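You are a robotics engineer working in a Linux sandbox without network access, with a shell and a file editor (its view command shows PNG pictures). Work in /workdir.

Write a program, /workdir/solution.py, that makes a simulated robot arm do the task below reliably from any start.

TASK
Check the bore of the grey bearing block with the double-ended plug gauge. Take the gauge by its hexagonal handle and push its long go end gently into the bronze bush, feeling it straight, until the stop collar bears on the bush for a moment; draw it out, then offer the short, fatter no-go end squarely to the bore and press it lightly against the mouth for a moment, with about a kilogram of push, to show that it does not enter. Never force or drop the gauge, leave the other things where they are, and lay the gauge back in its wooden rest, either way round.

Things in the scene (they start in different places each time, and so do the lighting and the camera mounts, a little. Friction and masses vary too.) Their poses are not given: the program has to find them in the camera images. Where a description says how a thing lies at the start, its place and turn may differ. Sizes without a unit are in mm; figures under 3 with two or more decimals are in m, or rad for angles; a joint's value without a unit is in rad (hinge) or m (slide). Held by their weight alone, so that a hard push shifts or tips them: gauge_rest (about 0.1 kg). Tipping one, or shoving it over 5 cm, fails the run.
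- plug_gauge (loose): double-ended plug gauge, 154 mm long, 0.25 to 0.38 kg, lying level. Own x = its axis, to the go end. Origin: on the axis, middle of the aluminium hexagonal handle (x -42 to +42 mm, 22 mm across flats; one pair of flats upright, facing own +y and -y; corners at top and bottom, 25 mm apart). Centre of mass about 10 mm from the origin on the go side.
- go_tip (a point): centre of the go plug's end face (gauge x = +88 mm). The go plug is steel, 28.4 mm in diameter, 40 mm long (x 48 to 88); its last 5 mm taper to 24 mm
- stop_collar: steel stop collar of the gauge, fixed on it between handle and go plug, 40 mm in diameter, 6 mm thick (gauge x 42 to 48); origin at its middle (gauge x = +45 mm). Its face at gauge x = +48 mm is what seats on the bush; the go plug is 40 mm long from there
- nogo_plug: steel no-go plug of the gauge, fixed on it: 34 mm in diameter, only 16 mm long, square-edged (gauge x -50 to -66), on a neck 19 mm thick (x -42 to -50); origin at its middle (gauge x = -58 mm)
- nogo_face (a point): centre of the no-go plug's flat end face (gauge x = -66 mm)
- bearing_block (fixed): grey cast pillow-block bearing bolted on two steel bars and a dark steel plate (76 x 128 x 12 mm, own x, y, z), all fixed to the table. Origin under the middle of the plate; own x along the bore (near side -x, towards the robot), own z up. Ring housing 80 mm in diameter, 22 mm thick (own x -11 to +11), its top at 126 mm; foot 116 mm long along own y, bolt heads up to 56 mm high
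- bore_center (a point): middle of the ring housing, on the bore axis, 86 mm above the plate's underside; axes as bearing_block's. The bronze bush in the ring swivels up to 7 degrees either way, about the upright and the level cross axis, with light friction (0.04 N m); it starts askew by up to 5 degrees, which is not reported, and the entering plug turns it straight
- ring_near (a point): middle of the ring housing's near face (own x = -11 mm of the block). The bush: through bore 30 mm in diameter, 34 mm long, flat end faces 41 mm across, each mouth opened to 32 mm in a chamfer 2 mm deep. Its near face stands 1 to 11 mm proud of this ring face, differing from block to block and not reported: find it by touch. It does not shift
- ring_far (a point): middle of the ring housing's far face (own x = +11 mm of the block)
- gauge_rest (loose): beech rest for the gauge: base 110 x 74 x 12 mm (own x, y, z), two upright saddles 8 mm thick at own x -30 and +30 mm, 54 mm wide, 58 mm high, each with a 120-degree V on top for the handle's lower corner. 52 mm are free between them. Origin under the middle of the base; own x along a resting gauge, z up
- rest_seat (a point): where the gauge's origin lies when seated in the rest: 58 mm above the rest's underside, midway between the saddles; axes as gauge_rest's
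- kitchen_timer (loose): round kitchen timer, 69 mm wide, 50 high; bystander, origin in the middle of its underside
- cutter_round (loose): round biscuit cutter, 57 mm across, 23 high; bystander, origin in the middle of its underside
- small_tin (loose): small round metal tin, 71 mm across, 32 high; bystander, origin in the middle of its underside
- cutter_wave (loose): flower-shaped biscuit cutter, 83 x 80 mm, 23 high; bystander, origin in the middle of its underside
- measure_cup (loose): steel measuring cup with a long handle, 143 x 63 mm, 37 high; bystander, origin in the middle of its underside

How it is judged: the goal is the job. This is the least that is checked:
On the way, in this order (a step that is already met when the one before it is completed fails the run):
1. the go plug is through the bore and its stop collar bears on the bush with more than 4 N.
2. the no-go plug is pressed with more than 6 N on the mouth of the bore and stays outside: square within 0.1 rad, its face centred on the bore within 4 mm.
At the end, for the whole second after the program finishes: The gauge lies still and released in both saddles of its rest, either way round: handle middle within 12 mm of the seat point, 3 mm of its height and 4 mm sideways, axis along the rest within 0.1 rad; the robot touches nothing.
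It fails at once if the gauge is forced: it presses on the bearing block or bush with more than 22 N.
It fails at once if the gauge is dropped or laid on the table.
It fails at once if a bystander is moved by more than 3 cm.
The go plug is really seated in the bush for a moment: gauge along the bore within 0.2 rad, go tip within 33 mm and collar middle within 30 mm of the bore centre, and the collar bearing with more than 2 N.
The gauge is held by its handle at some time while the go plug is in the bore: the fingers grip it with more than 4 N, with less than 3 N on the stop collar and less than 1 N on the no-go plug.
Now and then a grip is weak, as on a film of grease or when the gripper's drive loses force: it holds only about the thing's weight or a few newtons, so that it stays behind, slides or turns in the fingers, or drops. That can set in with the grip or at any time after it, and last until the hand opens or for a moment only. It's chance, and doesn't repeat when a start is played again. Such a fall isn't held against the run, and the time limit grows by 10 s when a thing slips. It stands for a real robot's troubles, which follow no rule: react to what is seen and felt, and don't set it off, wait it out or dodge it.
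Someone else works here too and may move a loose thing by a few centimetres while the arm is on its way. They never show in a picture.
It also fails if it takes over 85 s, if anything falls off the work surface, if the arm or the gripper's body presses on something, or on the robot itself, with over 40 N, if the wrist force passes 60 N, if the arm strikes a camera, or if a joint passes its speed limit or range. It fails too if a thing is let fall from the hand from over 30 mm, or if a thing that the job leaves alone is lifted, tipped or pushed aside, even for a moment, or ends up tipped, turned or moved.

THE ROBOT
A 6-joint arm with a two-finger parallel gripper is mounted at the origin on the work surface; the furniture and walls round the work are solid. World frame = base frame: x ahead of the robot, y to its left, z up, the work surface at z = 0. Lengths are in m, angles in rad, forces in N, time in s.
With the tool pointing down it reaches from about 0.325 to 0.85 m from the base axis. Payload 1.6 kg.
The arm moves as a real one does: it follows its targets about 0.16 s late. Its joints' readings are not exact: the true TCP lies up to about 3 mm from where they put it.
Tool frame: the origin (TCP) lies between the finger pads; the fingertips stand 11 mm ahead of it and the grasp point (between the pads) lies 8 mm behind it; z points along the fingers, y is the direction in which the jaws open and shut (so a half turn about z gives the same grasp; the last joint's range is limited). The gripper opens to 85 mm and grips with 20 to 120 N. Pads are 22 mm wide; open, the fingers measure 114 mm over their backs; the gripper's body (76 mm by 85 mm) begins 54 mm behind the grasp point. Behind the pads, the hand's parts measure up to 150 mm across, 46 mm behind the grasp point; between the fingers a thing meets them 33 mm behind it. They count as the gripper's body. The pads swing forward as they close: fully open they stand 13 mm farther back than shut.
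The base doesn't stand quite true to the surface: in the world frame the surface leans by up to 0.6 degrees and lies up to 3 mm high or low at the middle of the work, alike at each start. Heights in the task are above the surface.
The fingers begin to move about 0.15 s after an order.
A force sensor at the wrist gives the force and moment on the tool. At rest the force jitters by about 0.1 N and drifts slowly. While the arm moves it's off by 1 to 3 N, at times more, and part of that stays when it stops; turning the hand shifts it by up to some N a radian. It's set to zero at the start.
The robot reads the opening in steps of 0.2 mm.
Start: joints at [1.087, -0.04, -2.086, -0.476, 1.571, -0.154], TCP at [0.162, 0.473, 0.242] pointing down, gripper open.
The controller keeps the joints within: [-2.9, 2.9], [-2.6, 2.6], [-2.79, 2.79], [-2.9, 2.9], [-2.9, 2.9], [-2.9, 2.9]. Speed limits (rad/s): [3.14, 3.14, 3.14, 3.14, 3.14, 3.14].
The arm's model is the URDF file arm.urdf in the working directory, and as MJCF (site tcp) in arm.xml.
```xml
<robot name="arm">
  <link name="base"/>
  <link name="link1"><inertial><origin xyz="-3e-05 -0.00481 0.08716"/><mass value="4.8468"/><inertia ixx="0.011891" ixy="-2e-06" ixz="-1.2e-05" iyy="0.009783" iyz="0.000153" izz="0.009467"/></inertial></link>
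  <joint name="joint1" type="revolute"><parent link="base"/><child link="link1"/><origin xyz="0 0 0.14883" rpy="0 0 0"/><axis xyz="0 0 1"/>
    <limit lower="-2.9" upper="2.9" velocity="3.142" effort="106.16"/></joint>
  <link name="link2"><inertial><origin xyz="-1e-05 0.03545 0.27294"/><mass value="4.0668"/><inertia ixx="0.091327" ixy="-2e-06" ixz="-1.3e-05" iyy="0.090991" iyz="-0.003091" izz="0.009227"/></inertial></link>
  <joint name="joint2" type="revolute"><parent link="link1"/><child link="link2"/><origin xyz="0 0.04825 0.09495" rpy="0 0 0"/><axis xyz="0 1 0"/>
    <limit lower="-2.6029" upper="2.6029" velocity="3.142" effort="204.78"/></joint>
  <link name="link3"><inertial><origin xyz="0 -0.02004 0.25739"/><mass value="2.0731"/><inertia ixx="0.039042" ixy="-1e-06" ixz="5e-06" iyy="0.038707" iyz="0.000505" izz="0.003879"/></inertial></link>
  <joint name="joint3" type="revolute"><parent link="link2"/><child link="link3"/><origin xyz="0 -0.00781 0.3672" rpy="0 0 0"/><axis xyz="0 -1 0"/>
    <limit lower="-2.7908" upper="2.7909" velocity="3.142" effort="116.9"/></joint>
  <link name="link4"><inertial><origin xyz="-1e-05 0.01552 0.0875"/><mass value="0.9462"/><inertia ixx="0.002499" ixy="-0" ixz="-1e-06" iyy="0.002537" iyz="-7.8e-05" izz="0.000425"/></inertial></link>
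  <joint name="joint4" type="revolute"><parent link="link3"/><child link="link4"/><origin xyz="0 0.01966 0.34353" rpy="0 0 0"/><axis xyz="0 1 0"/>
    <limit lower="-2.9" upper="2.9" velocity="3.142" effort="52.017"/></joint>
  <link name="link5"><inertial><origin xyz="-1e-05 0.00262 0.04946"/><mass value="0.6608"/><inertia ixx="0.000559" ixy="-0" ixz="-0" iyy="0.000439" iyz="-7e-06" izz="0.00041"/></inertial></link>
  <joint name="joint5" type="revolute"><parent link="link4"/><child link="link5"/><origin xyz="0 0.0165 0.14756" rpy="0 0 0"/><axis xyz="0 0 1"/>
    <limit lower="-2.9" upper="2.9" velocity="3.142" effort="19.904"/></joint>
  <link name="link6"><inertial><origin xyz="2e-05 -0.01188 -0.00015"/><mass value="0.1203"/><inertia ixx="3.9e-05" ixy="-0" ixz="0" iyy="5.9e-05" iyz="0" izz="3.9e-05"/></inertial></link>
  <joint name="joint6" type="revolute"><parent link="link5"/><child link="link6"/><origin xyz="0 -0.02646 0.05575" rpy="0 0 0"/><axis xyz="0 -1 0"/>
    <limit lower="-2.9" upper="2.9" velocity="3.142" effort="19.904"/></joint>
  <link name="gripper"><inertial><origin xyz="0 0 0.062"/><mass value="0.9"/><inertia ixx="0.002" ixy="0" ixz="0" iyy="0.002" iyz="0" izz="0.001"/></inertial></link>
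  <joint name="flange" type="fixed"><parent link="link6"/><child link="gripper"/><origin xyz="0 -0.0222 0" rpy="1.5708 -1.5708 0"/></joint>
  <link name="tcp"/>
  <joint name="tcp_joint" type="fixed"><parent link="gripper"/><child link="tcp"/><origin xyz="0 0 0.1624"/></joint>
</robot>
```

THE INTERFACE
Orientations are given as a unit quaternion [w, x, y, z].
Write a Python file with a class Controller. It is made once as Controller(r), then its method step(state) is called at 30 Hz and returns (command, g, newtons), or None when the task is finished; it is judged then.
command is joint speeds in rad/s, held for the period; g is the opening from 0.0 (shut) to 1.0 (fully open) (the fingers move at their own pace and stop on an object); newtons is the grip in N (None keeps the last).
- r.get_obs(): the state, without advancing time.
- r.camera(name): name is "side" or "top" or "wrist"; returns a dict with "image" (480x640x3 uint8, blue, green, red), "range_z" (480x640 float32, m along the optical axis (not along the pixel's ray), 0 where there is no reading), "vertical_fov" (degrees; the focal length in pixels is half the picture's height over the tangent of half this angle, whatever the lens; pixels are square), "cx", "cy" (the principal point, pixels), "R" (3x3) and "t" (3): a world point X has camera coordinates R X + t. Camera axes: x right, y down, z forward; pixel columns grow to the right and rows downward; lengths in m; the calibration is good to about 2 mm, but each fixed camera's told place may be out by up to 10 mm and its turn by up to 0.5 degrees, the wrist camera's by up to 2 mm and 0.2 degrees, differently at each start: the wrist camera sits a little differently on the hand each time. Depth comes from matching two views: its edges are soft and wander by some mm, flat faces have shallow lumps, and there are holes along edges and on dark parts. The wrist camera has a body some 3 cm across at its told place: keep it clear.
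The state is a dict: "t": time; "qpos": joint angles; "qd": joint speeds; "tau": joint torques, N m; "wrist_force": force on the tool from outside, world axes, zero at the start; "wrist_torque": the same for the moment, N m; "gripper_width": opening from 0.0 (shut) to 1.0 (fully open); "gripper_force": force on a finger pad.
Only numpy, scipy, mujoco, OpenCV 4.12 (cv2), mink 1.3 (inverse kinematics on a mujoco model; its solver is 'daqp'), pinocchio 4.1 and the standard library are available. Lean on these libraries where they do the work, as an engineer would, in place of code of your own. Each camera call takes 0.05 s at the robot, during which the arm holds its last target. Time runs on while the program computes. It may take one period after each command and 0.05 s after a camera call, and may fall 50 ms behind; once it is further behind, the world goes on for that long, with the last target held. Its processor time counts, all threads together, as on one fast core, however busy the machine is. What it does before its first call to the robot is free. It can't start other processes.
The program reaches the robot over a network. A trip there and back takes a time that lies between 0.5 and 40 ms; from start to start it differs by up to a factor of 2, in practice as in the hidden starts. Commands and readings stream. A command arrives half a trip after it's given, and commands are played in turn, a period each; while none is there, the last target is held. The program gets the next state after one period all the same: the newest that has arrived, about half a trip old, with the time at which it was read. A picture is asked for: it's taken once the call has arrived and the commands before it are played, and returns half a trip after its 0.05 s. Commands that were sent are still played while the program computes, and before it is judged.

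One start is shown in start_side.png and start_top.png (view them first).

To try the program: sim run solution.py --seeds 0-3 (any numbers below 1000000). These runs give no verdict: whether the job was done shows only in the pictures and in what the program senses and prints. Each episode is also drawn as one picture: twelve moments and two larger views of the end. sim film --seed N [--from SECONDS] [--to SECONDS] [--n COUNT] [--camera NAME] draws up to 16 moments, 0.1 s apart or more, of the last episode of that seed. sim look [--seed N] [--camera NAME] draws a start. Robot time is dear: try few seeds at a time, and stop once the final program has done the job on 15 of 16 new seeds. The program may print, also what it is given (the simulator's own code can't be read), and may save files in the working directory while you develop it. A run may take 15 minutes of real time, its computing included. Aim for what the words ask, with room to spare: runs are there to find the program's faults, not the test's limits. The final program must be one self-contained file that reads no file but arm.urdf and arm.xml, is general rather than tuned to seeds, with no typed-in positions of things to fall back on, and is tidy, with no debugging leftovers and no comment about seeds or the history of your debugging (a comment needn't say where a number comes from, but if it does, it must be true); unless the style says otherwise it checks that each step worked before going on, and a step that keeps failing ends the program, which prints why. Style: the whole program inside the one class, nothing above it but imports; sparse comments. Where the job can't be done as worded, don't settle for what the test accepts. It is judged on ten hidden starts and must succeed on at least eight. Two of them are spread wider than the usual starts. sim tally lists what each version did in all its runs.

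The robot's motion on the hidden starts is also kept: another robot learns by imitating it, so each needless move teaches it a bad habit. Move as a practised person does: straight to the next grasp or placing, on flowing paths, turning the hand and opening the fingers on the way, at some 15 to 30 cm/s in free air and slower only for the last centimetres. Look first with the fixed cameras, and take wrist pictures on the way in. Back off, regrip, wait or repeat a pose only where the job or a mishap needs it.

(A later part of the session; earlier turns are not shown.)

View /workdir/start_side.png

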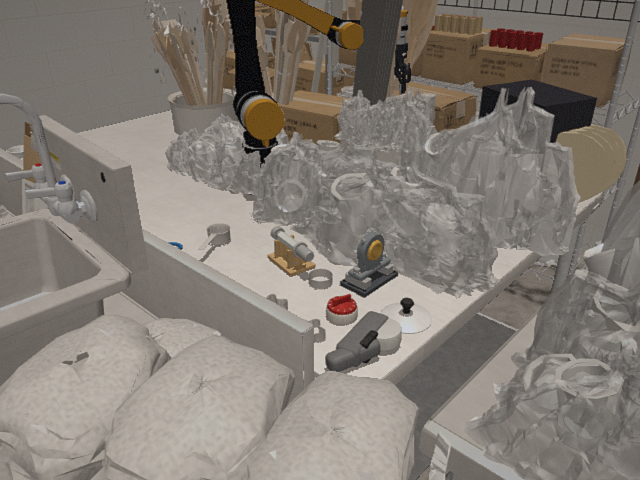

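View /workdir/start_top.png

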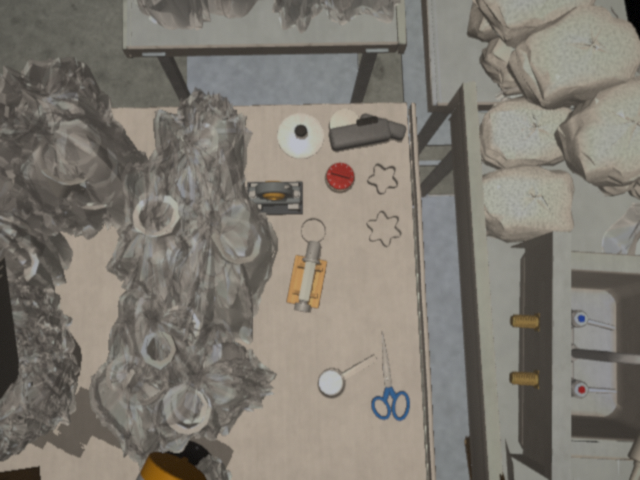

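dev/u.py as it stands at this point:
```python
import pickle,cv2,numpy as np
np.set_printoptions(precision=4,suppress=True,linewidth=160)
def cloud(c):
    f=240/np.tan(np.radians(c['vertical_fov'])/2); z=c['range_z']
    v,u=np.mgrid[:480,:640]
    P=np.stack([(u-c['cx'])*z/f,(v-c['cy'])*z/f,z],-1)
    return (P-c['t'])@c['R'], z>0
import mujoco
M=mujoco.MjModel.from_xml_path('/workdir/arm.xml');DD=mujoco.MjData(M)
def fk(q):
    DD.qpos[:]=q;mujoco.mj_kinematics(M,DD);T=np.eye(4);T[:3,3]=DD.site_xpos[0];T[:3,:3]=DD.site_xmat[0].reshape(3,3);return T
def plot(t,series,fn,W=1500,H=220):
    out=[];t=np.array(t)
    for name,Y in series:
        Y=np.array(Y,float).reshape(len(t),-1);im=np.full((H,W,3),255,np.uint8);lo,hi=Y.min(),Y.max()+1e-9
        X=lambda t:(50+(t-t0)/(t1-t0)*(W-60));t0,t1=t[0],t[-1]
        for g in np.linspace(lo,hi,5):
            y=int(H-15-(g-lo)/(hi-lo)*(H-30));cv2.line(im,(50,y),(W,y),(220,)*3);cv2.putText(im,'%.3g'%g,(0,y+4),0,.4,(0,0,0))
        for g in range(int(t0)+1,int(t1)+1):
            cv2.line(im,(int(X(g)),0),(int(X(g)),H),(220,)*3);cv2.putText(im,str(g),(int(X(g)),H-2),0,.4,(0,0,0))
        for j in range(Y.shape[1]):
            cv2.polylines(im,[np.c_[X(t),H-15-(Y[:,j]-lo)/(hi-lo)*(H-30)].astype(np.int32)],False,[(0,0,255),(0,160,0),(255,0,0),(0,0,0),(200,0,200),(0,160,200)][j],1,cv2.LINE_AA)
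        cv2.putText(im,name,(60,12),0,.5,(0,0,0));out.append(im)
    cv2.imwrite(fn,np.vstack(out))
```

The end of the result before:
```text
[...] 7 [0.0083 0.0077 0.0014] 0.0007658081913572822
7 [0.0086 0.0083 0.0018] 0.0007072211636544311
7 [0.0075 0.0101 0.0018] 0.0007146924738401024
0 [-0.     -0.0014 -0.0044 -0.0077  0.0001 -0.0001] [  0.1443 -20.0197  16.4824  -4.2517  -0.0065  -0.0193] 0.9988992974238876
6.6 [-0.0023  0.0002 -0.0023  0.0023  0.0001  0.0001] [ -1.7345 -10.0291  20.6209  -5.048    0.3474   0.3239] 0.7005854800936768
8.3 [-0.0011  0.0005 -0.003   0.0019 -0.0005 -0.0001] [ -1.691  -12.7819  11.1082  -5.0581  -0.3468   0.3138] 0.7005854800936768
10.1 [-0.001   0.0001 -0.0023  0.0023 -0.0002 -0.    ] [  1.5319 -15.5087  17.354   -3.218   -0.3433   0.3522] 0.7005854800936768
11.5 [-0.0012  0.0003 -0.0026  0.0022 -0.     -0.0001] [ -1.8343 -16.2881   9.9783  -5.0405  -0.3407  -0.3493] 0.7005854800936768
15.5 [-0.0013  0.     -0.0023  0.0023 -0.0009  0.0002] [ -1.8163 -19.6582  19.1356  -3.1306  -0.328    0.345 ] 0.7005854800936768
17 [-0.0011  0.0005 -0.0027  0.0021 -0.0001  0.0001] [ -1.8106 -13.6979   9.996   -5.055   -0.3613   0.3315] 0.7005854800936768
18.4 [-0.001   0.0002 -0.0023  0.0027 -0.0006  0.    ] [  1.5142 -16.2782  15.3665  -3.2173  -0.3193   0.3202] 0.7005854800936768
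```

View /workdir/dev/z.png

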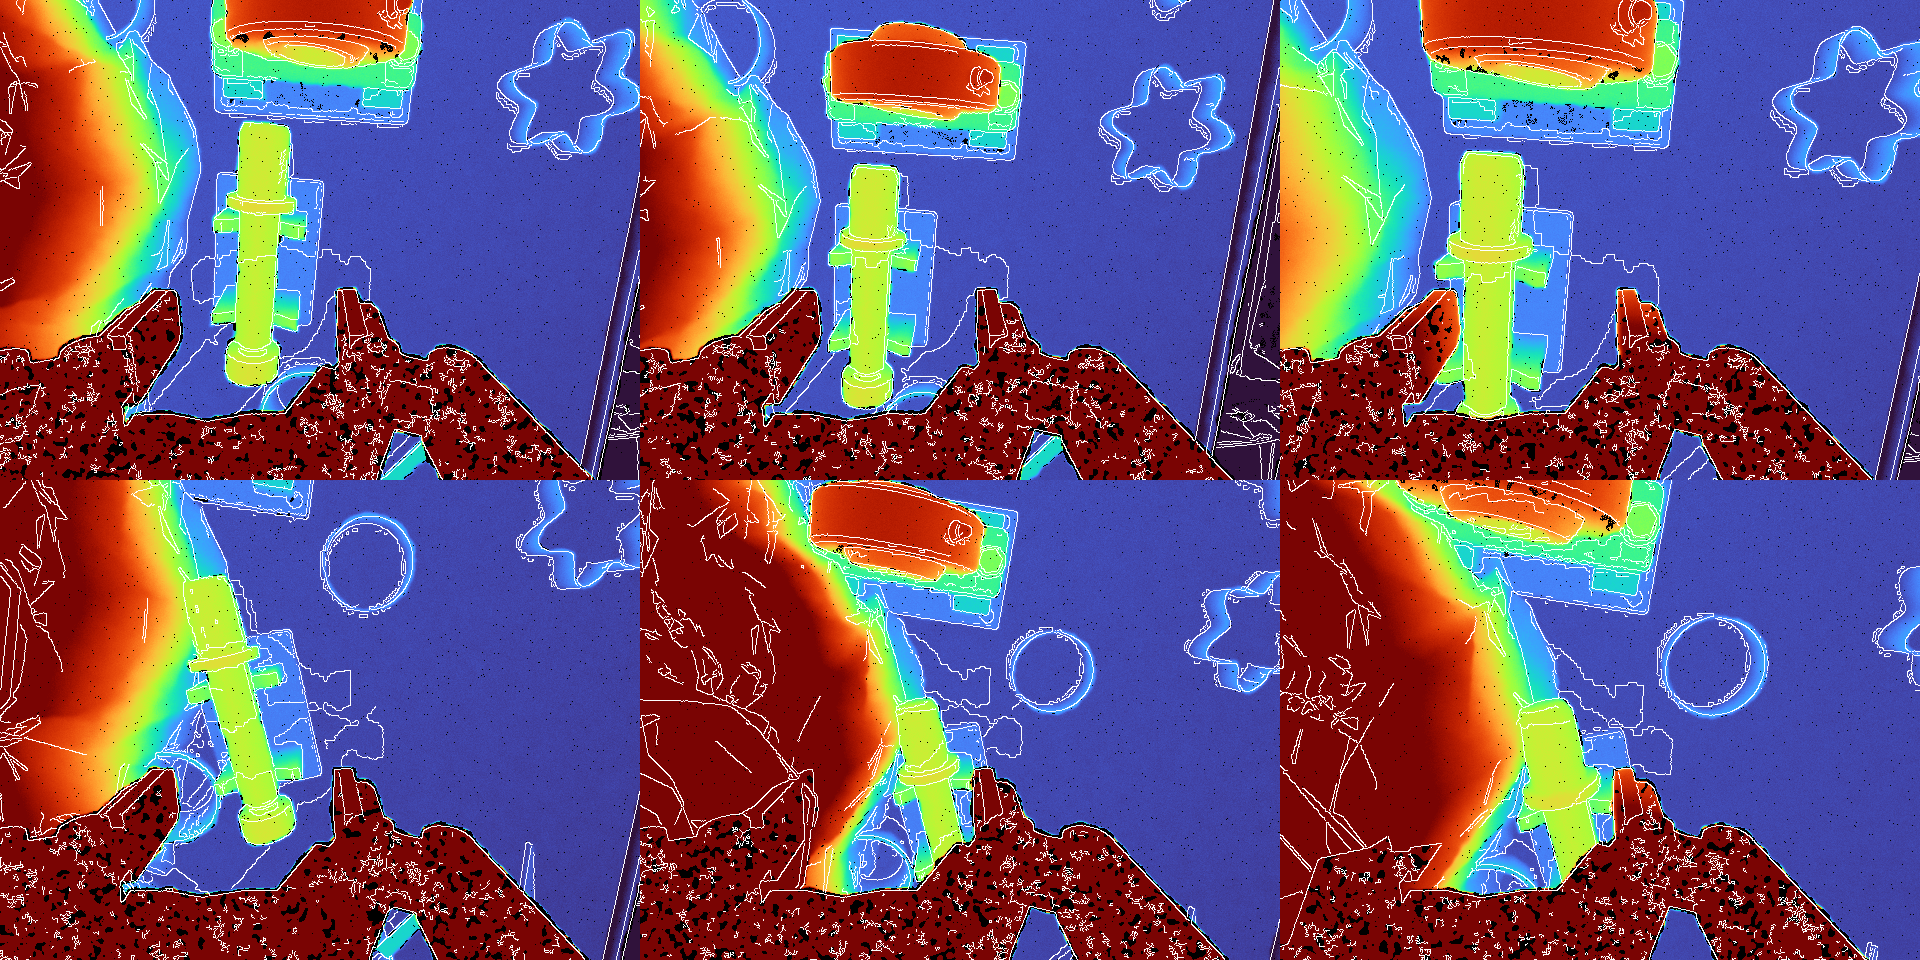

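```bash
cd /workdir/dev; cat > f.py <<'E'
from u import *
from scipy.optimize import least_squares
from scipy.spatial.transform import Rotation as Rot
def ext(d): return np.linalg.norm(np.maximum(d,0),axis=0)+np.minimum(d.max(0),0)
def box(p,c,h): return ext((abs(p-c)-h).T)
def cyl(p,x0,x1,r): return ext(np.array([abs(p[:,0]-(x0+x1)/2)-(x1-x0)/2,np.hypot(p[:,1],p[:,2])-r]))
def blk(p): return np.minimum(cyl(p,-11,11,40),box(p,[0,0,-80],[38,64,6]))
def rest(p): return np.minimum(box(p,[0,0,-52],[55,37,6]),box(abs(p)*[1,1,0]+p*[0,0,1],[30,0,-29],[4,27,29]))
log,pics=pickle.load(open('w6.pkl','rb'))
out=[]
for f,x0 in ((blk,[.573,-.297,.089,-.05]),(rest,[.44,-.27,.061,-.05])):
  A=[]
  for k in (0,1,2,4,5,6,7):
    P,ok=cloud(pics[k][0]);P=P[ok];x=np.array(x0)
    loc=lambda x,P:(P-x[:3])@Rot.from_euler('zyx',[x[3],-.005,.008]).as_matrix()*1000
    for s in (12,4,2):
      Q=P[(f(loc(x,P))<s)&(P[:,2]>.008)][::5]
      x=least_squares(lambda x:f(loc(x,Q)),x,loss='cauchy',f_scale=s/3).x
    print(k,x);A.append(loc(x,P))
  A=np.vstack(A);A=A[(abs(A[:,0])<(45 if f is blk else 95))&(abs(A[:,1])<(70 if f is blk else 40))&(A[:,2]<50)]
  r=[]
  for a,b in ((1,2),(0,2),(1,0)):
    B=A if b==2 else A[A[:,2]>(-70 if f is blk else -42)]
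    h=np.histogram2d(-B[:,b],B[:,a],600,[[-100,100]]*2)[0];im=cv2.cvtColor((255-np.clip(np.log1p(h)*90,0,255)).astype(np.uint8),8)
    im[::30,::3]=(0,0,255);im[::3,::30]=(0,0,255);r.append(im)
  out.append(np.hstack(r))
cv2.imwrite('z.png',np.vstack(out))
E
python f.py
```

View /workdir/dev/z.png

```text
0 [ 0.5633 -0.3013  0.0891 -0.058 ]
1 [ 0.5635 -0.3011  0.0892 -0.0629]
2 [ 0.5637 -0.3012  0.0893 -0.0627]
4 [ 0.5635 -0.3015  0.0895 -0.063 ]
5 [ 0.5635 -0.3017  0.0896 -0.0604]
6 [ 0.5425 -0.2982  0.0893 -0.0615]
7 [ 0.5641 -0.3093  0.0896 -0.0535]
0 [ 0.439  -0.266   0.0607 -0.1031]
1 [ 0.4394 -0.2653  0.0607 -0.0887]
2 [ 0.4397 -0.2658  0.061  -0.0907]
4 [ 0.4395 -0.2657  0.0611 -0.0779]
5 [ 0.4396 -0.2654  0.0611 -0.0898]
6 [ 0.4323 -0.2637  0.0606 -0.0876]
7 [ 0.4329 -0.2641  0.0608 -0.0839]
```

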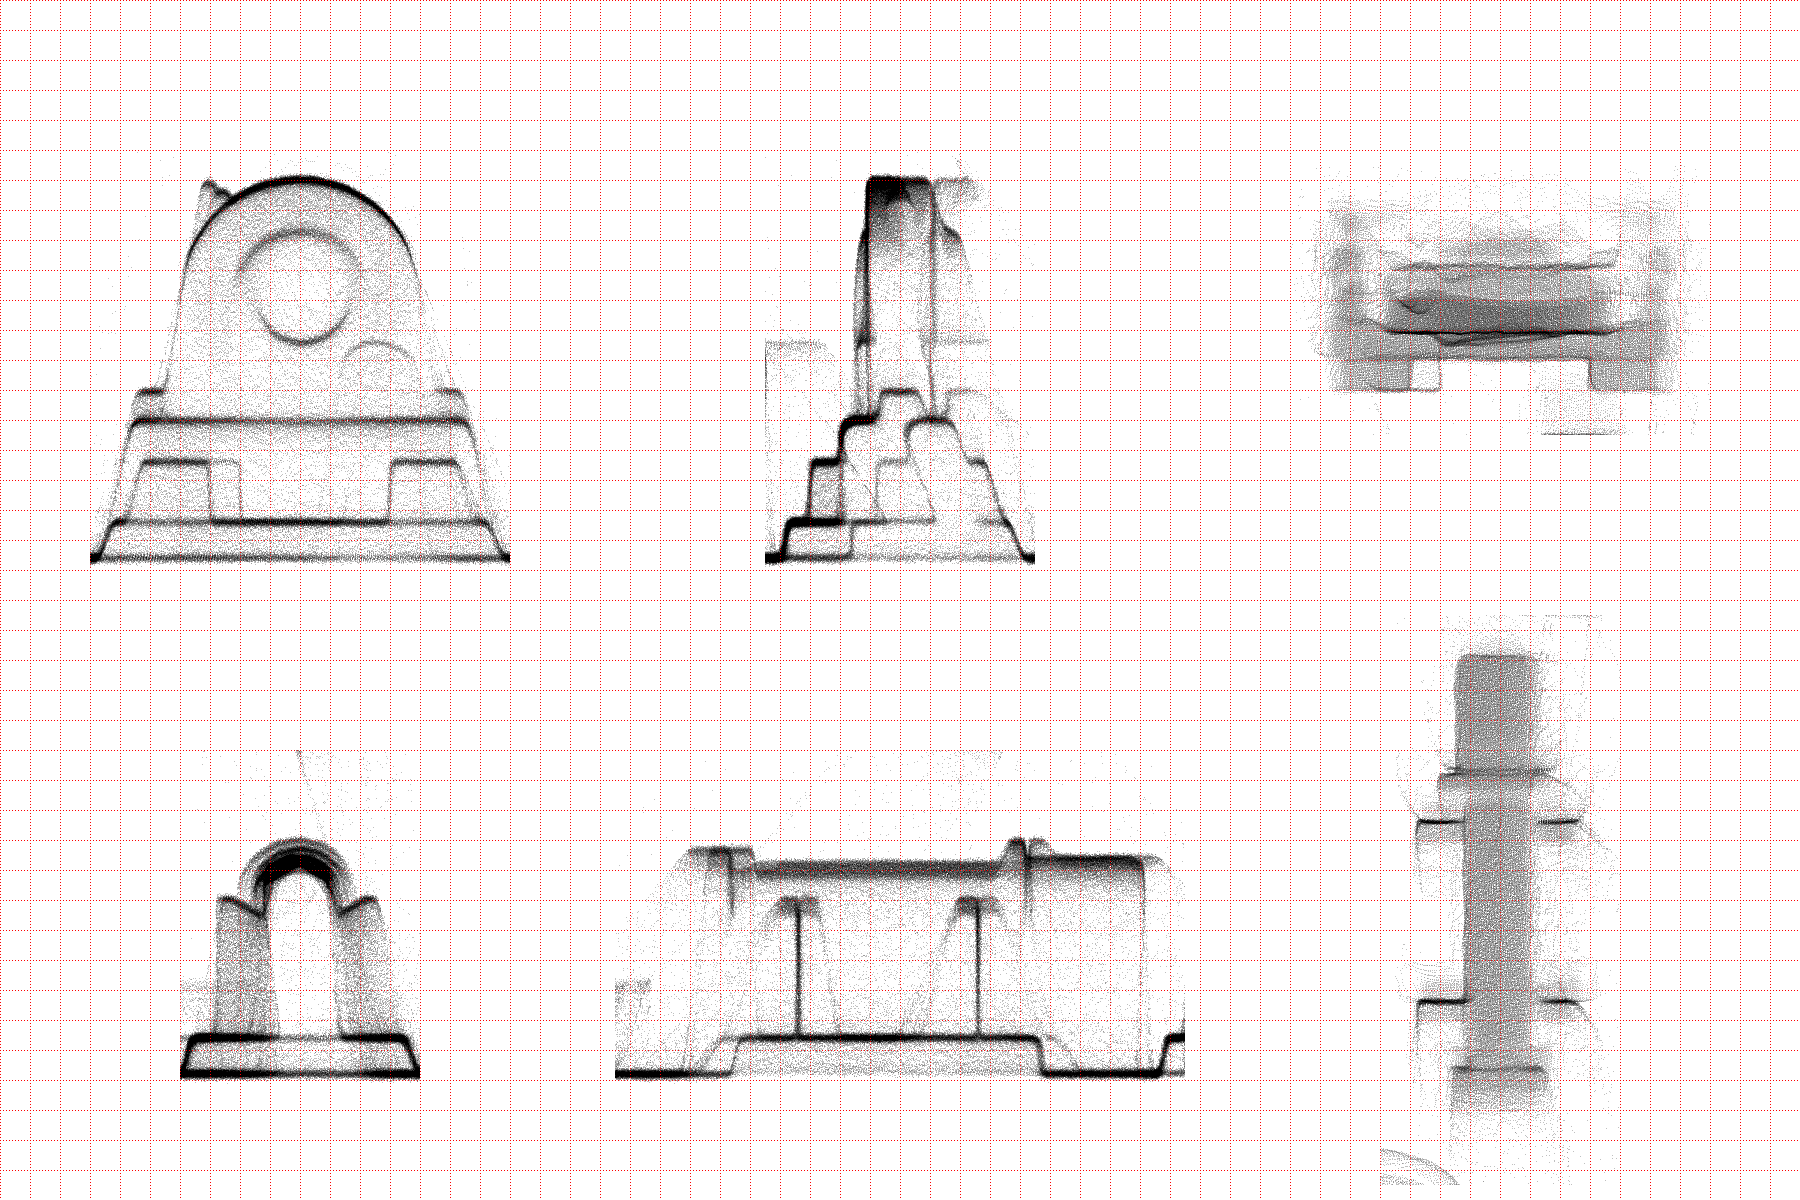

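```bash
cd /workdir; cat > solution.py <<'E'
from collections import deque
from types import SimpleNamespace

import cv2
import mink
import mujoco
import numpy as np
from scipy.spatial import cKDTree
from scipy.spatial.transform import Rotation


class Controller:
    """Checks a bore with a plug gauge. The job is a generator that yields one command a period.

    Poses are 4x4 matrices; hand targets are (x, y, z, yaw, pitch, roll), all angles 0 pointing down.
    """

    DT = 1 / 30
    SPEED, TURN_SPEED = 0.28, 1.7
    TRAVEL_HEIGHT = 0.33
    WRIST_RANGE = 2.83
    GRIP, OPENING, STROKE = 80.0, 0.65, 0.085
    GO_TIP, COLLAR, NOGO_FACE, BALANCE = 0.088, 0.048, -0.066, 0.009
    BORE_HEIGHT, SEAT_HEIGHT = 0.086, 0.058
    DOWN = np.diag([1.0, -1.0, -1.0, 1.0])
    HALF_TURN = np.diag([-1.0, -1.0, 1.0, 1.0])
    STANDING, FREE = [0, 1, 2, 5], [0, 1, 2, 4, 5]

    class Failure(Exception):
        pass

    class Slip(Exception):
        pass

    def __init__(self, r):
        cv2.setNumThreads(1)
        self.r = r
        model = mujoco.MjModel.from_xml_path("arm.xml")
        model.jnt_limited[:] = 0
        self.ordered, self.measured, self.trial = (mink.Configuration(model) for _ in range(3))
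        self.task = mink.FrameTask("tcp", "site", position_cost=1.0, orientation_cost=0.3)
        self.build_shapes()
        self.state = self.tcp = self.target = None
        self.strokes = []
        self.opening = 1.0
        self.forces = deque(maxlen=6)
        self.camera_bias = 0.0
        self.gauge = self.seat = self.bore = self.face = self.in_hand = None
        self.go_done = self.nogo_done = False
        self.program = self.job()

    def step(self, state):
        self.state = state
        self.measured.update(state["qpos"])
        self.tcp = self.measured.get_transform_frame_to_world("tcp", "site").as_matrix()
        self.forces.append(np.array(state["wrist_force"]))
        try:
            return next(self.program, None)
        except self.Failure as why:
            print(f"Stopped: {why}")
            return None

    # ---- the job

    def job(self):
        yield from self.survey()
        yield from self.reach_over()
        yield from self.pick()
        yield from self.check_go()
        yield from self.check_nogo()
        yield from self.lay_down()
        print("Bore checked: the go end enters to its collar, the no-go end does not.")

    def survey(self):
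        views = [self.look("top"), self.look("side")]
        self.seat = self.first_sight(views, self.rest_shape, (0.0, 0.04), self.SEAT_HEIGHT)
        self.bore = self.first_sight(views, self.block_shape, (0.072, 0.12), self.BORE_HEIGHT)
        if self.seat is None or self.bore is None:
            raise self.Failure("the fixed cameras do not show both the rest and the bearing block")
        self.gauge = max((self.seat, self.seat @ self.HALF_TURN),
                         key=lambda g: sum(self.score(v, self.gauge_shape, g) for v in views))
        yield np.zeros(6), self.opening, self.GRIP
        self.ordered.update(self.state["qpos"])
        self.target = self.hand_target(self.tcp)[0]

    def reach_over(self):
        above = self.grasp_target() + self.up(0.19)
        self.aim(self.target + self.up(self.TRAVEL_HEIGHT - self.target[2]), 0.8)
        yield from self.run(0.3)
        middle = (self.target[:2] + above[:2]) / 2
        radius = (np.linalg.norm(self.target[:2]) + np.linalg.norm(above[:2])) / 2
        bow = middle * max(0.85 * radius / np.linalg.norm(middle) - 1, 0)
        self.aim(above + self.up(self.TRAVEL_HEIGHT - above[2]), bow=np.append(bow, 0))
        yield from self.finish(1.0)
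        self.opening = self.OPENING
        self.aim(above, 1.1)
        yield from self.finish(0.25)

    def pick(self):
        for height in (0.075, 0.0):
            yield from self.find_gauge()
            goal = self.grasp_target()
            level = goal + self.up(self.goal()[2] - goal[2])
            far = np.linalg.norm(level[:2] - self.goal()[:2]) > 0.008
            self.aim(level)
            if far and not height:
                yield from self.finish(0.1)
            self.aim(goal + self.up(height), 1.0)
            yield from self.finish(0.3 if height else 0.0)
        yield from self.run(0.1)
        self.opening = 0.0
        yield from self.await_grip()
        self.in_hand = np.linalg.inv(self.tcp) @ self.gauge

    def await_grip(self):
        widths = deque(maxlen=4)
        for _ in range(60):
            yield from self.tick()
            widths.append(self.width())
            if len(widths) == 4 and np.ptp(widths) < 0.0003 and self.state["gripper_force"] > 2:
                break

    def check_go(self):
        self.aim(self.goal() + self.up(0.05), 0.7)
        yield from self.finish(0.25)
        self.aim(self.offer(self.GO_TIP, -0.045) + self.up(0.022), 0.8)
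        yield from self.finish(0.15)
        view = self.look("wrist")
        self.aim(self.goal() - self.up(0.022), 0.6)
        yield from self.check_hold(view)
        yield from self.find_bore(view)
        self.aim(self.offer(self.GO_TIP, self.face - 0.007), 0.6)
        yield from self.finish(-0.3)
        view = self.look("wrist")
        yield from self.check_hold(view)
        yield from self.find_bore(view)
        depth = yield from self.press(self.GO_TIP, self.GO_TIP - self.COLLAR, 8.0)
        print("go", depth)
        seated = np.linalg.inv(self.bore) @ self.tcp @ self.in_hand
        self.face = seated[0, 3] + self.COLLAR
        self.bore = self.bore @ self.pose((seated @ [-seated[0, 3], 0, 0, 1])[:3])
        self.aim(self.goal() - np.r_[self.bore[:3, 0] * 0.06, 0, 0, 0], 1.5)
        yield from self.finish(0.15)

    def check_nogo(self):
        view = self.look("wrist")
        self.aim(self.offer(self.NOGO_FACE, self.face - 0.023), bow=(0, 0, 0.008))
        yield from self.check_hold(view)
        yield from self.finish(0.35)
        self.aim(self.offer(self.NOGO_FACE, self.face - 0.007), 0.6)
        yield from self.finish(-0.3)
        depth = yield from self.press(self.NOGO_FACE, 0.0, 10.0)
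        print("nogo", depth)
        self.aim(self.goal() - np.r_[self.bore[:3, 0] * 0.022, 0, 0, 0], 0.6)
        yield from self.finish(0.2)

    def lay_down(self):
        self.aim(self.rest_target() + self.up(0.03), 0.8)
        yield from self.finish(0.0)
        view = self.look("wrist")
        yield from self.check_hold(view)
        yield from self.find_rest(view)
        self.aim(self.rest_target() + self.up(0.006), 0.6)
        yield from self.finish(-0.25)
        zero = np.mean(self.forces, axis=0)
        for _ in range(60):
            if (self.forces[-1] - zero)[2] > 2.5:
                break
            self.target[2] -= 0.008 * self.DT
            yield from self.tick()
        self.gauge = self.tcp @ self.in_hand
        self.in_hand = None
        self.opening = self.OPENING
        yield from self.run(0.45)
        self.aim(self.goal() + self.up(0.09), 0.8)
        yield from self.finish(-0.1)
        yield from self.find_gauge()
        print(np.linalg.inv(self.seat) @ self.gauge)

    def press(self, end, stop, newtons):
        """Feeds one end of the gauge along the bore, yielding sideways, until it bears. Returns its depth."""
        zero = np.mean(self.forces, axis=0)
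        axes = self.bore[:3, :3]
        bearing, speed = 0.0, 0.0
        for _ in range(round(12 / self.DT)):
            force = (self.forces[-1] - zero) @ axes
            push = -force[0]
            depth = (np.linalg.inv(self.bore) @ self.tcp @ self.in_hand @ [end, 0, 0, 1])[0] - self.face
            bearing = bearing + self.DT if push > newtons - 1.5 else 0.0
            if bearing > 0.6 or depth > stop + 0.008:
                break
            limit = 0.015 if 0.008 < depth < stop - 0.007 else 0.004
            speed = min(limit, speed + 0.002, 0.0005 * (newtons - push) * limit / 0.004)
            aside = 0.0004 * (force[1:] - np.clip(force[1:], -1.0, 1.0))
            self.target[:3] += axes @ np.r_[speed, aside] * self.DT
            yield from self.tick()
        return depth

    # ---- where the hand goes

    def grasp_target(self):
        handle = self.gauge @ self.pose((self.BALANCE, 0, 0))
        handle = handle @ self.pose((0, 0, -np.clip(handle[2, 3] - 0.018, 0.0, 0.005)))
        for turn in (np.eye(4), self.HALF_TURN):
            target, within = self.hand_target(handle @ turn @ self.DOWN)
            if within:
                return target
        raise self.Failure("the gauge is out of reach")

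    def offer(self, end, x):
        """Puts an end of the gauge on the bore axis at x, rolling the hand if the wrist needs it."""
        turn = np.eye(4) if end > 0 else self.HALF_TURN
        hand = turn @ self.pose((-end, 0, 0)) @ np.linalg.inv(self.in_hand)
        for roll in sorted(np.linspace(-0.8, 0.8, 17), key=abs):
            target, within = self.hand_target(self.bore @ self.pose((x, 0, 0), (0, 0, roll)) @ hand)
            if within:
                return target
        raise self.Failure("the bore is out of reach")

    def rest_target(self):
        options = [self.hand_target(self.seat @ turn @ np.linalg.inv(self.in_hand))
                   for turn in (np.eye(4), self.HALF_TURN)]
        return min(options, key=lambda o: (not o[1], abs(o[0][3] - self.target[3])))[0]

    def hand_target(self, pose):
        """The target for a TCP pose, and whether the arm can take it."""
        angles = Rotation.from_matrix((pose @ self.DOWN)[:3, :3]).as_euler("ZYX")
        q = np.array(self.state["qpos"])
        q[0] += np.arctan2(pose[1, 3], pose[0, 3]) - np.arctan2(self.tcp[1, 3], self.tcp[0, 3])
        q[5] = q[0] - angles[0]
        self.trial.update(q)
        self.solve(self.trial, pose, 5)
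        turns = 2 * np.pi * np.round(self.trial.q[5] / (2 * np.pi))
        angles[0] += turns
        reached = np.linalg.norm(self.task.compute_error(self.trial)) < 0.002
        return np.r_[pose[:3, 3], angles], reached and abs(self.trial.q[5] - turns) < self.WRIST_RANGE

    # ---- motion: overlapping smooth strokes added to one hand target

    def aim(self, goal, seconds=0.4, bow=(0, 0, 0)):
        change = goal - self.goal()
        length = np.hypot(np.linalg.norm(change[:3]), 2.3 * np.linalg.norm(bow))
        cruise = max(length / self.SPEED, np.abs(change[3:]).max() / self.TURN_SPEED)
        seconds = max(seconds, cruise + min(cruise, 0.6))
        self.strokes.append(SimpleNamespace(change=change, bow=np.r_[bow, 0, 0, 0], seconds=seconds, time=0.0))

    @staticmethod
    def covered(stroke):
        ramp = min(0.6, stroke.seconds / 2)
        t = np.clip(min(stroke.time, stroke.seconds - stroke.time), 0, None)
        way = (t - ramp / np.pi * np.sin(np.pi * t / ramp)) / 2 if t < ramp else t - ramp / 2
        share = way / (stroke.seconds - ramp)
        if stroke.time > stroke.seconds / 2:
            share = 1 - share
        return share * stroke.change + 4 * share * (1 - share) * stroke.bow

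    def goal(self):
        return self.target + sum(s.change - self.covered(s) for s in self.strokes)

    def finish(self, early=0.0):
        yield from self.run(max((s.seconds - s.time for s in self.strokes), default=0.0) - early)

    def run(self, seconds):
        for _ in range(int(np.ceil(seconds / self.DT))):
            yield from self.tick()

    def tick(self):
        for stroke in self.strokes:
            before = self.covered(stroke)
            stroke.time += self.DT
            self.target = self.target + self.covered(stroke) - before
        self.strokes = [s for s in self.strokes if s.time < s.seconds]
        q = self.ordered.q
        self.solve(self.ordered, self.pose(self.target[:3], self.target[3:]) @ self.DOWN, 2)
        speeds = (np.clip(self.ordered.q, -2.88, 2.88) - q) / self.DT
        speeds /= max(1.0, np.abs(speeds).max() / 2.5)
        self.ordered.update(q + speeds * self.DT)
        yield speeds, self.opening, self.GRIP

    def solve(self, arm, pose, rounds):
        self.task.set_target(mink.SE3.from_matrix(pose))
        for _ in range(rounds):
            arm.integrate_inplace(mink.solve_ik(arm, [self.task], 1.0, "daqp", damping=1e-6, limits=[]), 1.0)

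    def width(self):
        return self.state["gripper_width"] * self.STROKE

    @staticmethod
    def up(height):
        return np.array([0, 0, height, 0, 0, 0], float)

    @staticmethod
    def pose(place, angles=(0, 0, 0)):
        matrix = np.eye(4)
        matrix[:3, :3] = Rotation.from_euler("ZYX", angles).as_matrix()
        matrix[:3, 3] = place
        return matrix

    @staticmethod
    def heading(pose):
        return np.arctan2(pose[1, 0], pose[0, 0])

    # ---- finding things

    def first_sight(self, views, shape, band, height):
        """A rough pose, fitted round each beech or bronze patch within a band of heights."""
        found = []
        for view in views:
            reach = np.linalg.norm(view.points[:, :2], axis=1)
            chosen = view.warm & (view.height > band[0]) & (view.height < band[1]) & (reach > 0.3) & (reach < 0.9)
            for patch in self.patches(view.points[chosen]):
                for yaw in (-0.4, 0.0, 0.4):
                    start = self.standing(view, patch.mean(axis=0), yaw, height)
                    pose = self.fit(view, shape, start, self.STANDING, view.height > 0.005, (0.02, 0.01))
                    found.append((sum(self.score(v, shape, pose) for v in views), pose))
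        return max(found, key=lambda f: f[0])[1] if found else None

    @staticmethod
    def patches(points):
        for _ in range(3):
            if len(points) < 8:
                return
            crowd = cKDTree(points).query_ball_point(points[::4], 0.05, return_length=True)
            near = np.linalg.norm(points - points[4 * crowd.argmax()], axis=1) < 0.1
            yield points[near]
            points = points[~near]

    def locate(self, view, shape, starts, freedom, chosen, good):
        """Fits from each start in turn, the arm moving on meanwhile, until one fit is good."""
        best, best_score = None, -np.inf
        for start in starts:
            pose = self.fit(view, shape, start, freedom, chosen)
            score = self.score(view, shape, pose)
            if score > best_score:
                best, best_score = pose, score
            yield from self.tick()
            if score > good:
                break
        return best, best_score

    def find_rest(self, view):
        beech = view.warm & (view.height < 0.062) & (np.linalg.norm(view.points - self.seat[:3, 3], axis=1) < 0.15)
        if beech.sum() < 100:
            return False
        middle, along = view.points[beech].mean(axis=0), self.seat[:3, 0]
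        starts = (self.standing(view, place, self.heading(self.seat) + turn, self.SEAT_HEIGHT)
                  for turn in (0, 0.4, -0.4)
                  for place in (self.seat[:3, 3], middle, middle + 0.03 * along, middle - 0.03 * along))
        pose, score = yield from self.locate(view, self.rest_shape, starts, self.STANDING, beech, 0.8)
        if score > 0.6:
            self.seat = pose
        return score > 0.6

    def find_gauge(self):
        view = self.look("wrist")
        yield from self.find_rest(view)
        starts = sorted((self.seat, self.seat @ self.HALF_TURN), key=lambda s: -s[:3, 0] @ self.gauge[:3, 0])
        pose, score = yield from self.locate(view, self.gauge_shape, starts, self.FREE, ~view.warm, 0.85)
        self.gauge = pose

    def find_bore(self, view):
        starts = (self.standing(view, self.bore[:3, 3] + back * self.bore[:3, 0],
                                self.heading(self.bore) + turn, self.BORE_HEIGHT)
                  for back in (0, -0.015, 0.015) for turn in (0, 0.25, -0.25))
        pose, score = yield from self.locate(view, self.block_shape, starts, self.STANDING,
                                             ~view.warm & (view.height > 0.006), 0.85)
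        self.bore = pose
        bronze = (view.points[view.warm] - pose[:3, 3]) @ pose[:3, :3]
        bronze = bronze[(np.hypot(bronze[:, 1], bronze[:, 2]) < 0.022) & (np.abs(bronze[:, 0] + 0.017) < 0.009)]
        self.face = np.percentile(bronze[:, 0], 20) if len(bronze) > 20 else -0.022

    def check_hold(self, view):
        starts = [view.tcp @ self.in_hand]
        pose, score = yield from self.locate(view, self.gauge_shape, starts, self.FREE, ~view.warm & ~view.dark, 0.85)
        seen = np.linalg.inv(view.tcp) @ pose
        # The jaws centre the handle, so what is seen to one side is the camera's own error.
        aside = seen[1, 3] + 0.05 * seen[1, 0] * np.sign(seen[0, 0])
        self.camera_bias += aside
        view.points -= aside * view.tcp[:3, 1]
        view.eye -= aside * view.tcp[:3, 1]
        yaw = 0.0 if seen[0, 0] > 0 else np.pi
        self.in_hand = self.DOWN @ self.pose((seen[0, 3], 0, -seen[2, 3]), (yaw, np.arcsin(seen[2, 0]), 0))

    # ---- pictures and shape fitting

    def look(self, name):
        shot = self.r.camera(name)
        skip = 3 if name == "wrist" else 2
        focal = 240 / np.tan(np.radians(shot["vertical_fov"]) / 2)
        axes, depth = np.array(shot["R"]), shot["range_z"]
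        eye = -axes.T @ shot["t"]
        valid = depth[::skip, ::skip] > 0
        rows, columns = (skip * index for index in np.nonzero(valid))
        z = depth[rows, columns]
        view = SimpleNamespace(depth=depth, axes=axes, eye=eye, focal=focal, centre=(shot["cx"], shot["cy"]),
                               tolerance=0.004 if name == "wrist" else 0.015)
        if name == "wrist":
            camera = np.eye(4)
            camera[:3, :3], camera[:3, 3] = axes.T, eye
            view.tcp = camera @ self.mount
            view.eye = eye - self.camera_bias * view.tcp[:3, 1]
        view.points = np.c_[(columns - shot["cx"]) * z / focal, (rows - shot["cy"]) * z / focal, z] @ axes + view.eye
        hue, saturation, value = cv2.cvtColor(shot["image"], cv2.COLOR_BGR2HSV)[rows, columns].T
        view.dark = value < 28
        view.warm = (hue > 8) & (hue < 32) & (saturation > 75) & ~view.dark
        view.table = self.table_plane(view.points[::10])
        view.height = view.points[:, 2] - view.points[:, :2] @ view.table[:2] - view.table[2]
        return view

    @staticmethod
    def table_plane(points):
        points = points[np.linalg.norm(points[:, :2], axis=1) < 0.9]
        basis, plane = np.c_[points[:, :2], np.ones(len(points))], np.zeros(3)
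        for band in (0.02, 0.01, 0.005, 0.003, 0.002):
            on = np.abs(points[:, 2] - basis @ plane) < band
            if on.sum() > 50:
                plane = np.linalg.lstsq(basis[on], points[on, 2], rcond=None)[0]
        return plane

    def standing(self, view, place, yaw, height):
        a, b, c = view.table
        foot = self.pose((place[0], place[1], a * place[0] + b * place[1] + c), (0, -a, b))
        return foot @ self.pose((0, 0, height), (yaw, 0, 0))

    @staticmethod
    def facing(view, shape, pose, least):
        rays = (view.eye - pose[:3, 3]) @ pose[:3, :3] - shape[:, :3]
        return shape[np.sum(rays * shape[:, 3:], axis=1) > least * np.linalg.norm(rays, axis=1)]

    def fit(self, view, shape, pose, freedom, chosen, gates=(0.015, 0.007, 0.003)):
        """Robust closest-point fit of the chosen depth points to the faces turned to the camera."""
        shape = self.facing(view, shape, pose, 0.0)
        tree = cKDTree(shape[:, :3], balanced_tree=False)
        low, high = shape[:, :3].min(axis=0), shape[:, :3].max(axis=0)
        cloud = view.points[chosen]
        cloud = cloud[np.abs(cloud - pose[:3, 3]).max(axis=1) < 0.13]
        for gate in gates:
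            local = (cloud - pose[:3, 3]) @ pose[:3, :3]
            points = cloud[np.all((local > low - gate) & (local < high + gate), axis=1)]
            points = points[::1 + len(points) // (1200 if gate < 0.005 else 400)]
            for _ in range(4):
                local = (points - pose[:3, 3]) @ pose[:3, :3]
                distance, index = tree.query(local, distance_upper_bound=gate)
                near = np.isfinite(distance)
                if near.sum() < 20:
                    return pose
                local, match = local[near], shape[index[near]]
                offset, normal = local - match[:, :3], match[:, 3:]
                across = normal * np.sum(offset * normal, axis=1, keepdims=True)
                along = offset - across
                overhang = 1 - 0.0015 / np.maximum(np.linalg.norm(along, axis=1, keepdims=True), 0.0015)
                offset = across + along * overhang
                error = np.linalg.norm(offset, axis=1) + 1e-12
                direction = offset / error[:, None]
                jacobian = np.c_[direction, np.cross(local, direction)][:, freedom]
                weighted = jacobian.T / (1 + (3 * error / gate) ** 2)
                twist = np.zeros(6)
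                damping = np.diag(np.repeat([0.3, 0.001], 3)[freedom])
                twist[freedom] = np.linalg.solve(weighted @ jacobian + damping, weighted @ error)
                pose = pose @ self.pose(twist[:3], twist[:2:-1])
        return pose

    def score(self, view, shape, pose):
        """Near 1 if the shape's surface shows in the depth picture, low if the camera sees through it."""
        points = self.facing(view, shape[::3], pose, 0.3)[:, :3]
        points = (points @ pose[:3, :3].T + pose[:3, 3] - view.eye) @ view.axes.T
        pixels = np.rint(points[:, :2] / points[:, 2:] * view.focal + view.centre).astype(int)
        inside = np.all((pixels >= 0) & (pixels < (640, 480)), axis=1)
        depth = view.depth[pixels[inside, 1], pixels[inside, 0]]
        beyond = depth - points[inside, 2]
        shown, missing = np.sum(np.abs(beyond) < view.tolerance), np.sum(beyond > 2 * view.tolerance)
        return shown / (shown + 2 * missing + 0.03 * len(points) + 1)

    # ---- shapes: rows of surface point and normal, from sizes in mm

    def build_shapes(self):
        self.gauge_shape = self.union(
            self.prism(-42, 42, self.polygon(12.7, 6)), self.rod(42, 48, 20), self.rod(48, 85, 14.2),
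            self.rod(85, 88, 12.6), self.rod(-50, -42, 9.5), self.rod(-66, -50, 17))
        self.block_shape = self.union(
            self.rod(-11, 11, 40), self.box(38, -64, 64, -86, -74), self.box(19, -58, 58, -54, -40),
            self.box(30, 30, 54, -74, -54), self.box(30, -54, -30, -74, -54))
        self.block_shape = self.block_shape[np.hypot(*self.block_shape[:, 1:3].T) > 0.026]
        saddle = [(-27, -46), (27, -46), (27, 0), (22, 0), (0, -12.7), (-22, 0), (-27, 0)]
        self.rest_shape = self.union(
            self.box(55, -37, 37, -58, -46), self.prism(-34, -26, saddle), self.prism(26, 34, saddle))

    @staticmethod
    def polygon(radius, corners):
        angles = np.pi / 2 + np.arange(corners) * 2 * np.pi / corners
        return radius * np.c_[np.cos(angles), np.sin(angles)]

    def rod(self, x0, x1, radius):
        return self.prism(x0, x1, self.polygon(radius, round(np.pi * radius)))

    def box(self, half_x, y0, y1, z0, z1):
        return self.prism(-half_x, half_x, [(y0, z0), (y1, z0), (y1, z1), (y0, z1)])

    @staticmethod
    def prism(x0, x1, outline):
        def spread(a, b):
            count = max(1, round(np.linalg.norm(np.subtract(b, a)) / 2))
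            return np.linspace(a, b, 2 * count + 1)[1::2]

        def contains(x, y, z):
            return x0 <= x <= x1 and cv2.pointPolygonTest(outline, (float(y), float(z)), False) > 0

        outline = np.array(outline, np.float32)
        surface = []
        for a, b in zip(outline, np.roll(outline, -1, axis=0)):
            dy, dz = (b - a) / np.linalg.norm(b - a)
            surface += [(x, y, z, 0, dz, -dy) for x in spread(x0, x1) for y, z in spread(a, b)]
        (y0, z0), (y1, z1) = outline.min(axis=0), outline.max(axis=0)
        surface += [(x, y, z, side, 0, 0) for x, side in ((x0, -1), (x1, 1))
                    for y in spread(y0, y1) for z in spread(z0, z1) if contains(x, y, z)]
        return np.array(surface, float), contains

    @staticmethod
    def union(*solids):
        rows = [row for surface, _ in solids for row in surface
                if not any(contains(*(row[:3] + 0.1 * row[3:])) for _, contains in solids)]
        return np.random.default_rng(0).permutation(rows) * np.repeat([0.001, 1.0], 3)
E
python - <<'E'
s=open('/workdir/solution.py').read()
s=s.replace('''            view.tcp = camera @ self.mount
''','''            if self.mount is None:
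                self.mount = np.linalg.inv(camera) @ self.tcp
            view.tcp = camera @ self.mount
''').replace("        self.camera_bias = 0.0\n","        self.mount, self.camera_bias = None, 0.0\n").replace('''        self.ordered.update(self.state["qpos"])
''','''        self.look("wrist")  # taken at rest, it tells where the camera sits on the hand
        self.ordered.update(self.state["qpos"])
''')
open('/workdir/solution.py','w').write(s)
E
cat > dev/t1.py <<'E'
import sys,time;sys.path[:0]=['.','dev']
from u import *
from solution import Controller
class R:
    def camera(s,n): return s.d[n]
r=R();c=Controller(r);print(len(c.gauge_shape),len(c.block_shape),len(c.rest_shape))
P=lambda T:np.r_[T[:3,3],c.heading(T),-T[2,0]]
c.tick=lambda:iter(())
L=c.locate
def loc(*a):
    t=time.process_time();p,s=yield from L(*a);print('      ',len(a[1]),P(p),round(s,2),round(time.process_time()-t,3));return p,s
c.locate=loc
for i in range(8):
    r.d=pickle.load(open(f'dev/s{i}.pkl','rb'));c.program=c.survey();t=time.process_time();c.step(r.d['st']);c.step(r.d['st'])
    print(i,P(c.seat),P(c.gauge)[3],P(c.bore),time.process_time()-t)
    if i>5:
        S=c.seat,c.gauge,c.bore
        for k,(p,a,b) in enumerate(pickle.load(open(f'dev/w{i}.pkl','rb'))[1]):
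            c.seat,c.gauge,c.bore=S;r.d={'wrist':p};t=time.process_time();v=c.look('wrist');print('  ',k,time.process_time()-t)
            list(c.find_gauge());list(c.find_bore(v));print('       face',c.face)
E
OMP_NUM_THREADS=1 python dev/t1.py
```

```text
4095 12904 7716
0 [ 0.4134 -0.3723  0.0671  0.0105 -0.008 ] 0.010512284757274087 [ 0.562  -0.2653  0.09    0.2801 -0.0022] 0.21956019300000007
1 [ 0.4923 -0.3256  0.0642 -0.0415 -0.0069] -0.041465352075524896 [ 0.6129 -0.2408  0.0921  0.2894 -0.0104] 0.20927011099999993
2 [ 0.386  -0.3331  0.0531  0.0668 -0.0142] -3.074792254012206 [ 0.6185 -0.2464  0.085  -0.2286 -0.0128] 0.23715750400000002
3 [ 0.4325 -0.2658  0.0483 -0.1268 -0.0126] -0.12675016835148034 [ 0.5961 -0.3062  0.0778  0.2074 -0.0127] 0.23062581399999993
4 [ 0.4687 -0.2923  0.0536 -0.2256 -0.0055] -0.2256443249720498 [ 0.6239 -0.2329  0.0809 -0.2421 -0.0054] 0.17539786199999985
5 [ 0.4787 -0.293   0.0584  0.2242 -0.0073] 0.2242174164196509 [ 0.6165 -0.2076  0.087   0.1478 -0.007 ] 0.2047942570000001
6 [ 0.4408 -0.2697  0.0584  0.2393 -0.0154] 0.23928459233673588 [ 0.5705 -0.2938  0.0864 -0.0516 -0.0151] 0.21269733700000026
   0 0.0031642139999998875
       7716 [ 0.4312 -0.2645  0.0607 -0.0872 -0.0033] 0.84 0.007
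       4095 [ 0.4325 -0.2651  0.0604 -0.0876 -0.0009] 0.76 0.015
       12904 [ 0.5634 -0.3013  0.089  -0.0571 -0.0036] 0.8 0.096
       face -0.013649921007632931
   1 0.002373771999999885
       7716 [ 0.4315 -0.2646  0.0608 -0.0789 -0.0036] 0.83 0.031
       4095 [ 0.4327 -0.2652  0.0607 -0.091  -0.0023] 0.81 0.015
       12904 [ 0.5636 -0.3012  0.0891 -0.0597 -0.0038] 0.81 0.082
       face -0.014192948196831829
   2 0.0024036419999999836
       7716 [ 0.4318 -0.2649  0.061  -0.0933 -0.0039] 0.84 0.007
       4095 [ 0.4336 -0.2658  0.0608 -0.091  -0.0031] 0.94 0.008
       12904 [ 0.5637 -0.3014  0.0893 -0.0653 -0.0041] 0.86 0.011
       face -0.014147924292283235
   3 0.002372593000000034
       7716 [ 0.4316 -0.2653  0.061  -0.0885 -0.0041] 0.88 0.007
       4095 [ 0.4329 -0.2657  0.0609 -0.092  -0.0004] 0.88 0.008
       12904 [ 0.5637 -0.3014  0.0894 -0.0648 -0.0043] 0.86 0.01
       face -0.013971051580863996
   4 0.002368343000000106
       7716 [ 0.4316 -0.2655  0.0611 -0.0765 -0.0038] 0.88 0.007
       4095 [ 0.4327 -0.2659  0.061  -0.0896 -0.0031] 0.9 0.009
       12904 [ 0.5637 -0.3017  0.0895 -0.0611 -0.0039] 0.83 0.091
       face -0.014473524965268138
   5 0.0024263430000002195
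       7716 [ 0.4316 -0.2653  0.0611 -0.0895 -0.0038] 0.88 0.008
       4095 [ 0.4331 -0.266   0.0611 -0.0889 -0.0005] 0.93 0.009
       12904 [ 0.5637 -0.3017  0.0896 -0.063  -0.004 ] 0.87 0.011
       face -0.013957506050565926
   6 0.0023411119999998675
       7716 [ 0.4324 -0.2627  0.0607 -0.0774 -0.0064] 0.87 0.007
       4095 [ 0.4337 -0.264   0.0607 -0.086  -0.0052] 0.85 0.009
       12904 [ 0.5644 -0.2997  0.0896 -0.0595 -0.0065] 0.87 0.009
       face -0.014541070186507441
   7 0.0023396830000002034
       7716 [ 0.4329 -0.2633  0.0609 -0.0828 -0.0071] 0.88 0.006
       4095 [ 0.4343 -0.264   0.0609 -0.0875 -0.0046] 0.89 0.009
       12904 [ 0.5645 -0.299   0.0896 -0.0538 -0.0073] 0.83 0.087
       face -0.022
   8 0.0023969230000000508
       7716 [ 0.4326 -0.2641  0.0609 -0.0855 -0.0069] 0.92 0.007
       4095 [ 0.4342 -0.2638  0.061  -0.0839 -0.0071] 0.91 0.01
       12904 [ 0.5643 -0.2998  0.0897 -0.0612 -0.007 ] 0.8 0.092
       face -0.022
7 [ 0.4132 -0.2328  0.065   0.0425 -0.0173] 0.04248262176179455 [ 0.5958 -0.2169  0.0935 -0.0878 -0.0164] 0.2029956450000001
   0 0.002877822999999946
       7716 [ 0.4148 -0.2345  0.0591  0.2109 -0.0056] 0.85 0.006
       4095 [ 0.4178 -0.2345  0.0591  0.2111 -0.0067] 0.92 0.007
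       12904 [ 0.5932 -0.2143  0.0879 -0.145  -0.003 ] 0.87 0.009
       face -0.016165712321365402
   1 0.0022790420000000644
       7716 [ 0.4149 -0.2346  0.0591  0.2124 -0.0051] 0.85 0.006
       4095 [ 0.4173 -0.2345  0.0592  0.2061 -0.0054] 0.86 0.008
       12904 [ 0.5931 -0.2146  0.0879 -0.1397 -0.0026] 0.86 0.009
       face -0.016916583065504462
   2 0.0023694129999998204
       7716 [ 0.416  -0.2347  0.0595  0.2111 -0.0054] 0.88 0.007
       4095 [ 0.418  -0.2347  0.0595  0.2085 -0.0045] 0.9 0.009
       12904 [ 0.5934 -0.2142  0.0882 -0.1322 -0.0029] 0.64 0.073
       face -0.022
   3 0.0025324430000002174
       7716 [ 0.4158 -0.235   0.0595  0.2011 -0.0047] 0.83 0.007
       4095 [ 0.418  -0.2348  0.0596  0.2043 -0.0041] 0.93 0.009
       12904 [ 0.5937 -0.2151  0.0883 -0.146  -0.0023] 0.81 0.088
       face -0.022
   4 0.002444982999999734
       7716 [ 0.4161 -0.2368  0.0597  0.2119 -0.0042] 0.88 0.005
       4095 [ 0.4183 -0.2357  0.0598  0.2049 -0.0023] 0.86 0.008
       12904 [ 0.594  -0.2161  0.0887 -0.1499 -0.0016] 0.85 0.011
       face -0.017092959434026708
   5 0.0024198630000000776
       7716 [ 0.4162 -0.236   0.0599  0.211  -0.0046] 0.7 0.064
       4095 [ 0.4186 -0.2357  0.06    0.2088 -0.0016] 0.88 0.009
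       12904 [ 0.5941 -0.216   0.0886 -0.1505 -0.0023] 0.85 0.098
       face -0.017070951657603833
   6 0.002356803000000074
       7716 [ 0.4176 -0.2356  0.0593  0.2014 -0.0098] 0.84 0.006
       4095 [ 0.4197 -0.2348  0.0593  0.2128 -0.0101] 0.85 0.016
       12904 [ 0.5947 -0.2148  0.0889 -0.1491 -0.0073] 0.79 0.07
       face -0.022
   7 0.00254560299999973
       7716 [ 0.4174 -0.2352  0.0595  0.208  -0.0096] 0.93 0.007
       4095 [ 0.4197 -0.235   0.0596  0.2067 -0.0103] 0.91 0.01
       12904 [ 0.5801 -0.2164  0.0891  0.1622 -0.0093] 0.16 0.033
       face -0.022
   8 0.0024703420000000698
       7716 [ 0.4175 -0.2367  0.0596  0.2122 -0.0097] 0.91 0.007
       4095 [ 0.4199 -0.236   0.0597  0.2081 -0.0083] 0.95 0.011
       12904 [ 0.5949 -0.2164  0.0892 -0.1441 -0.0053] 0.81 0.086
       face -0.022
```

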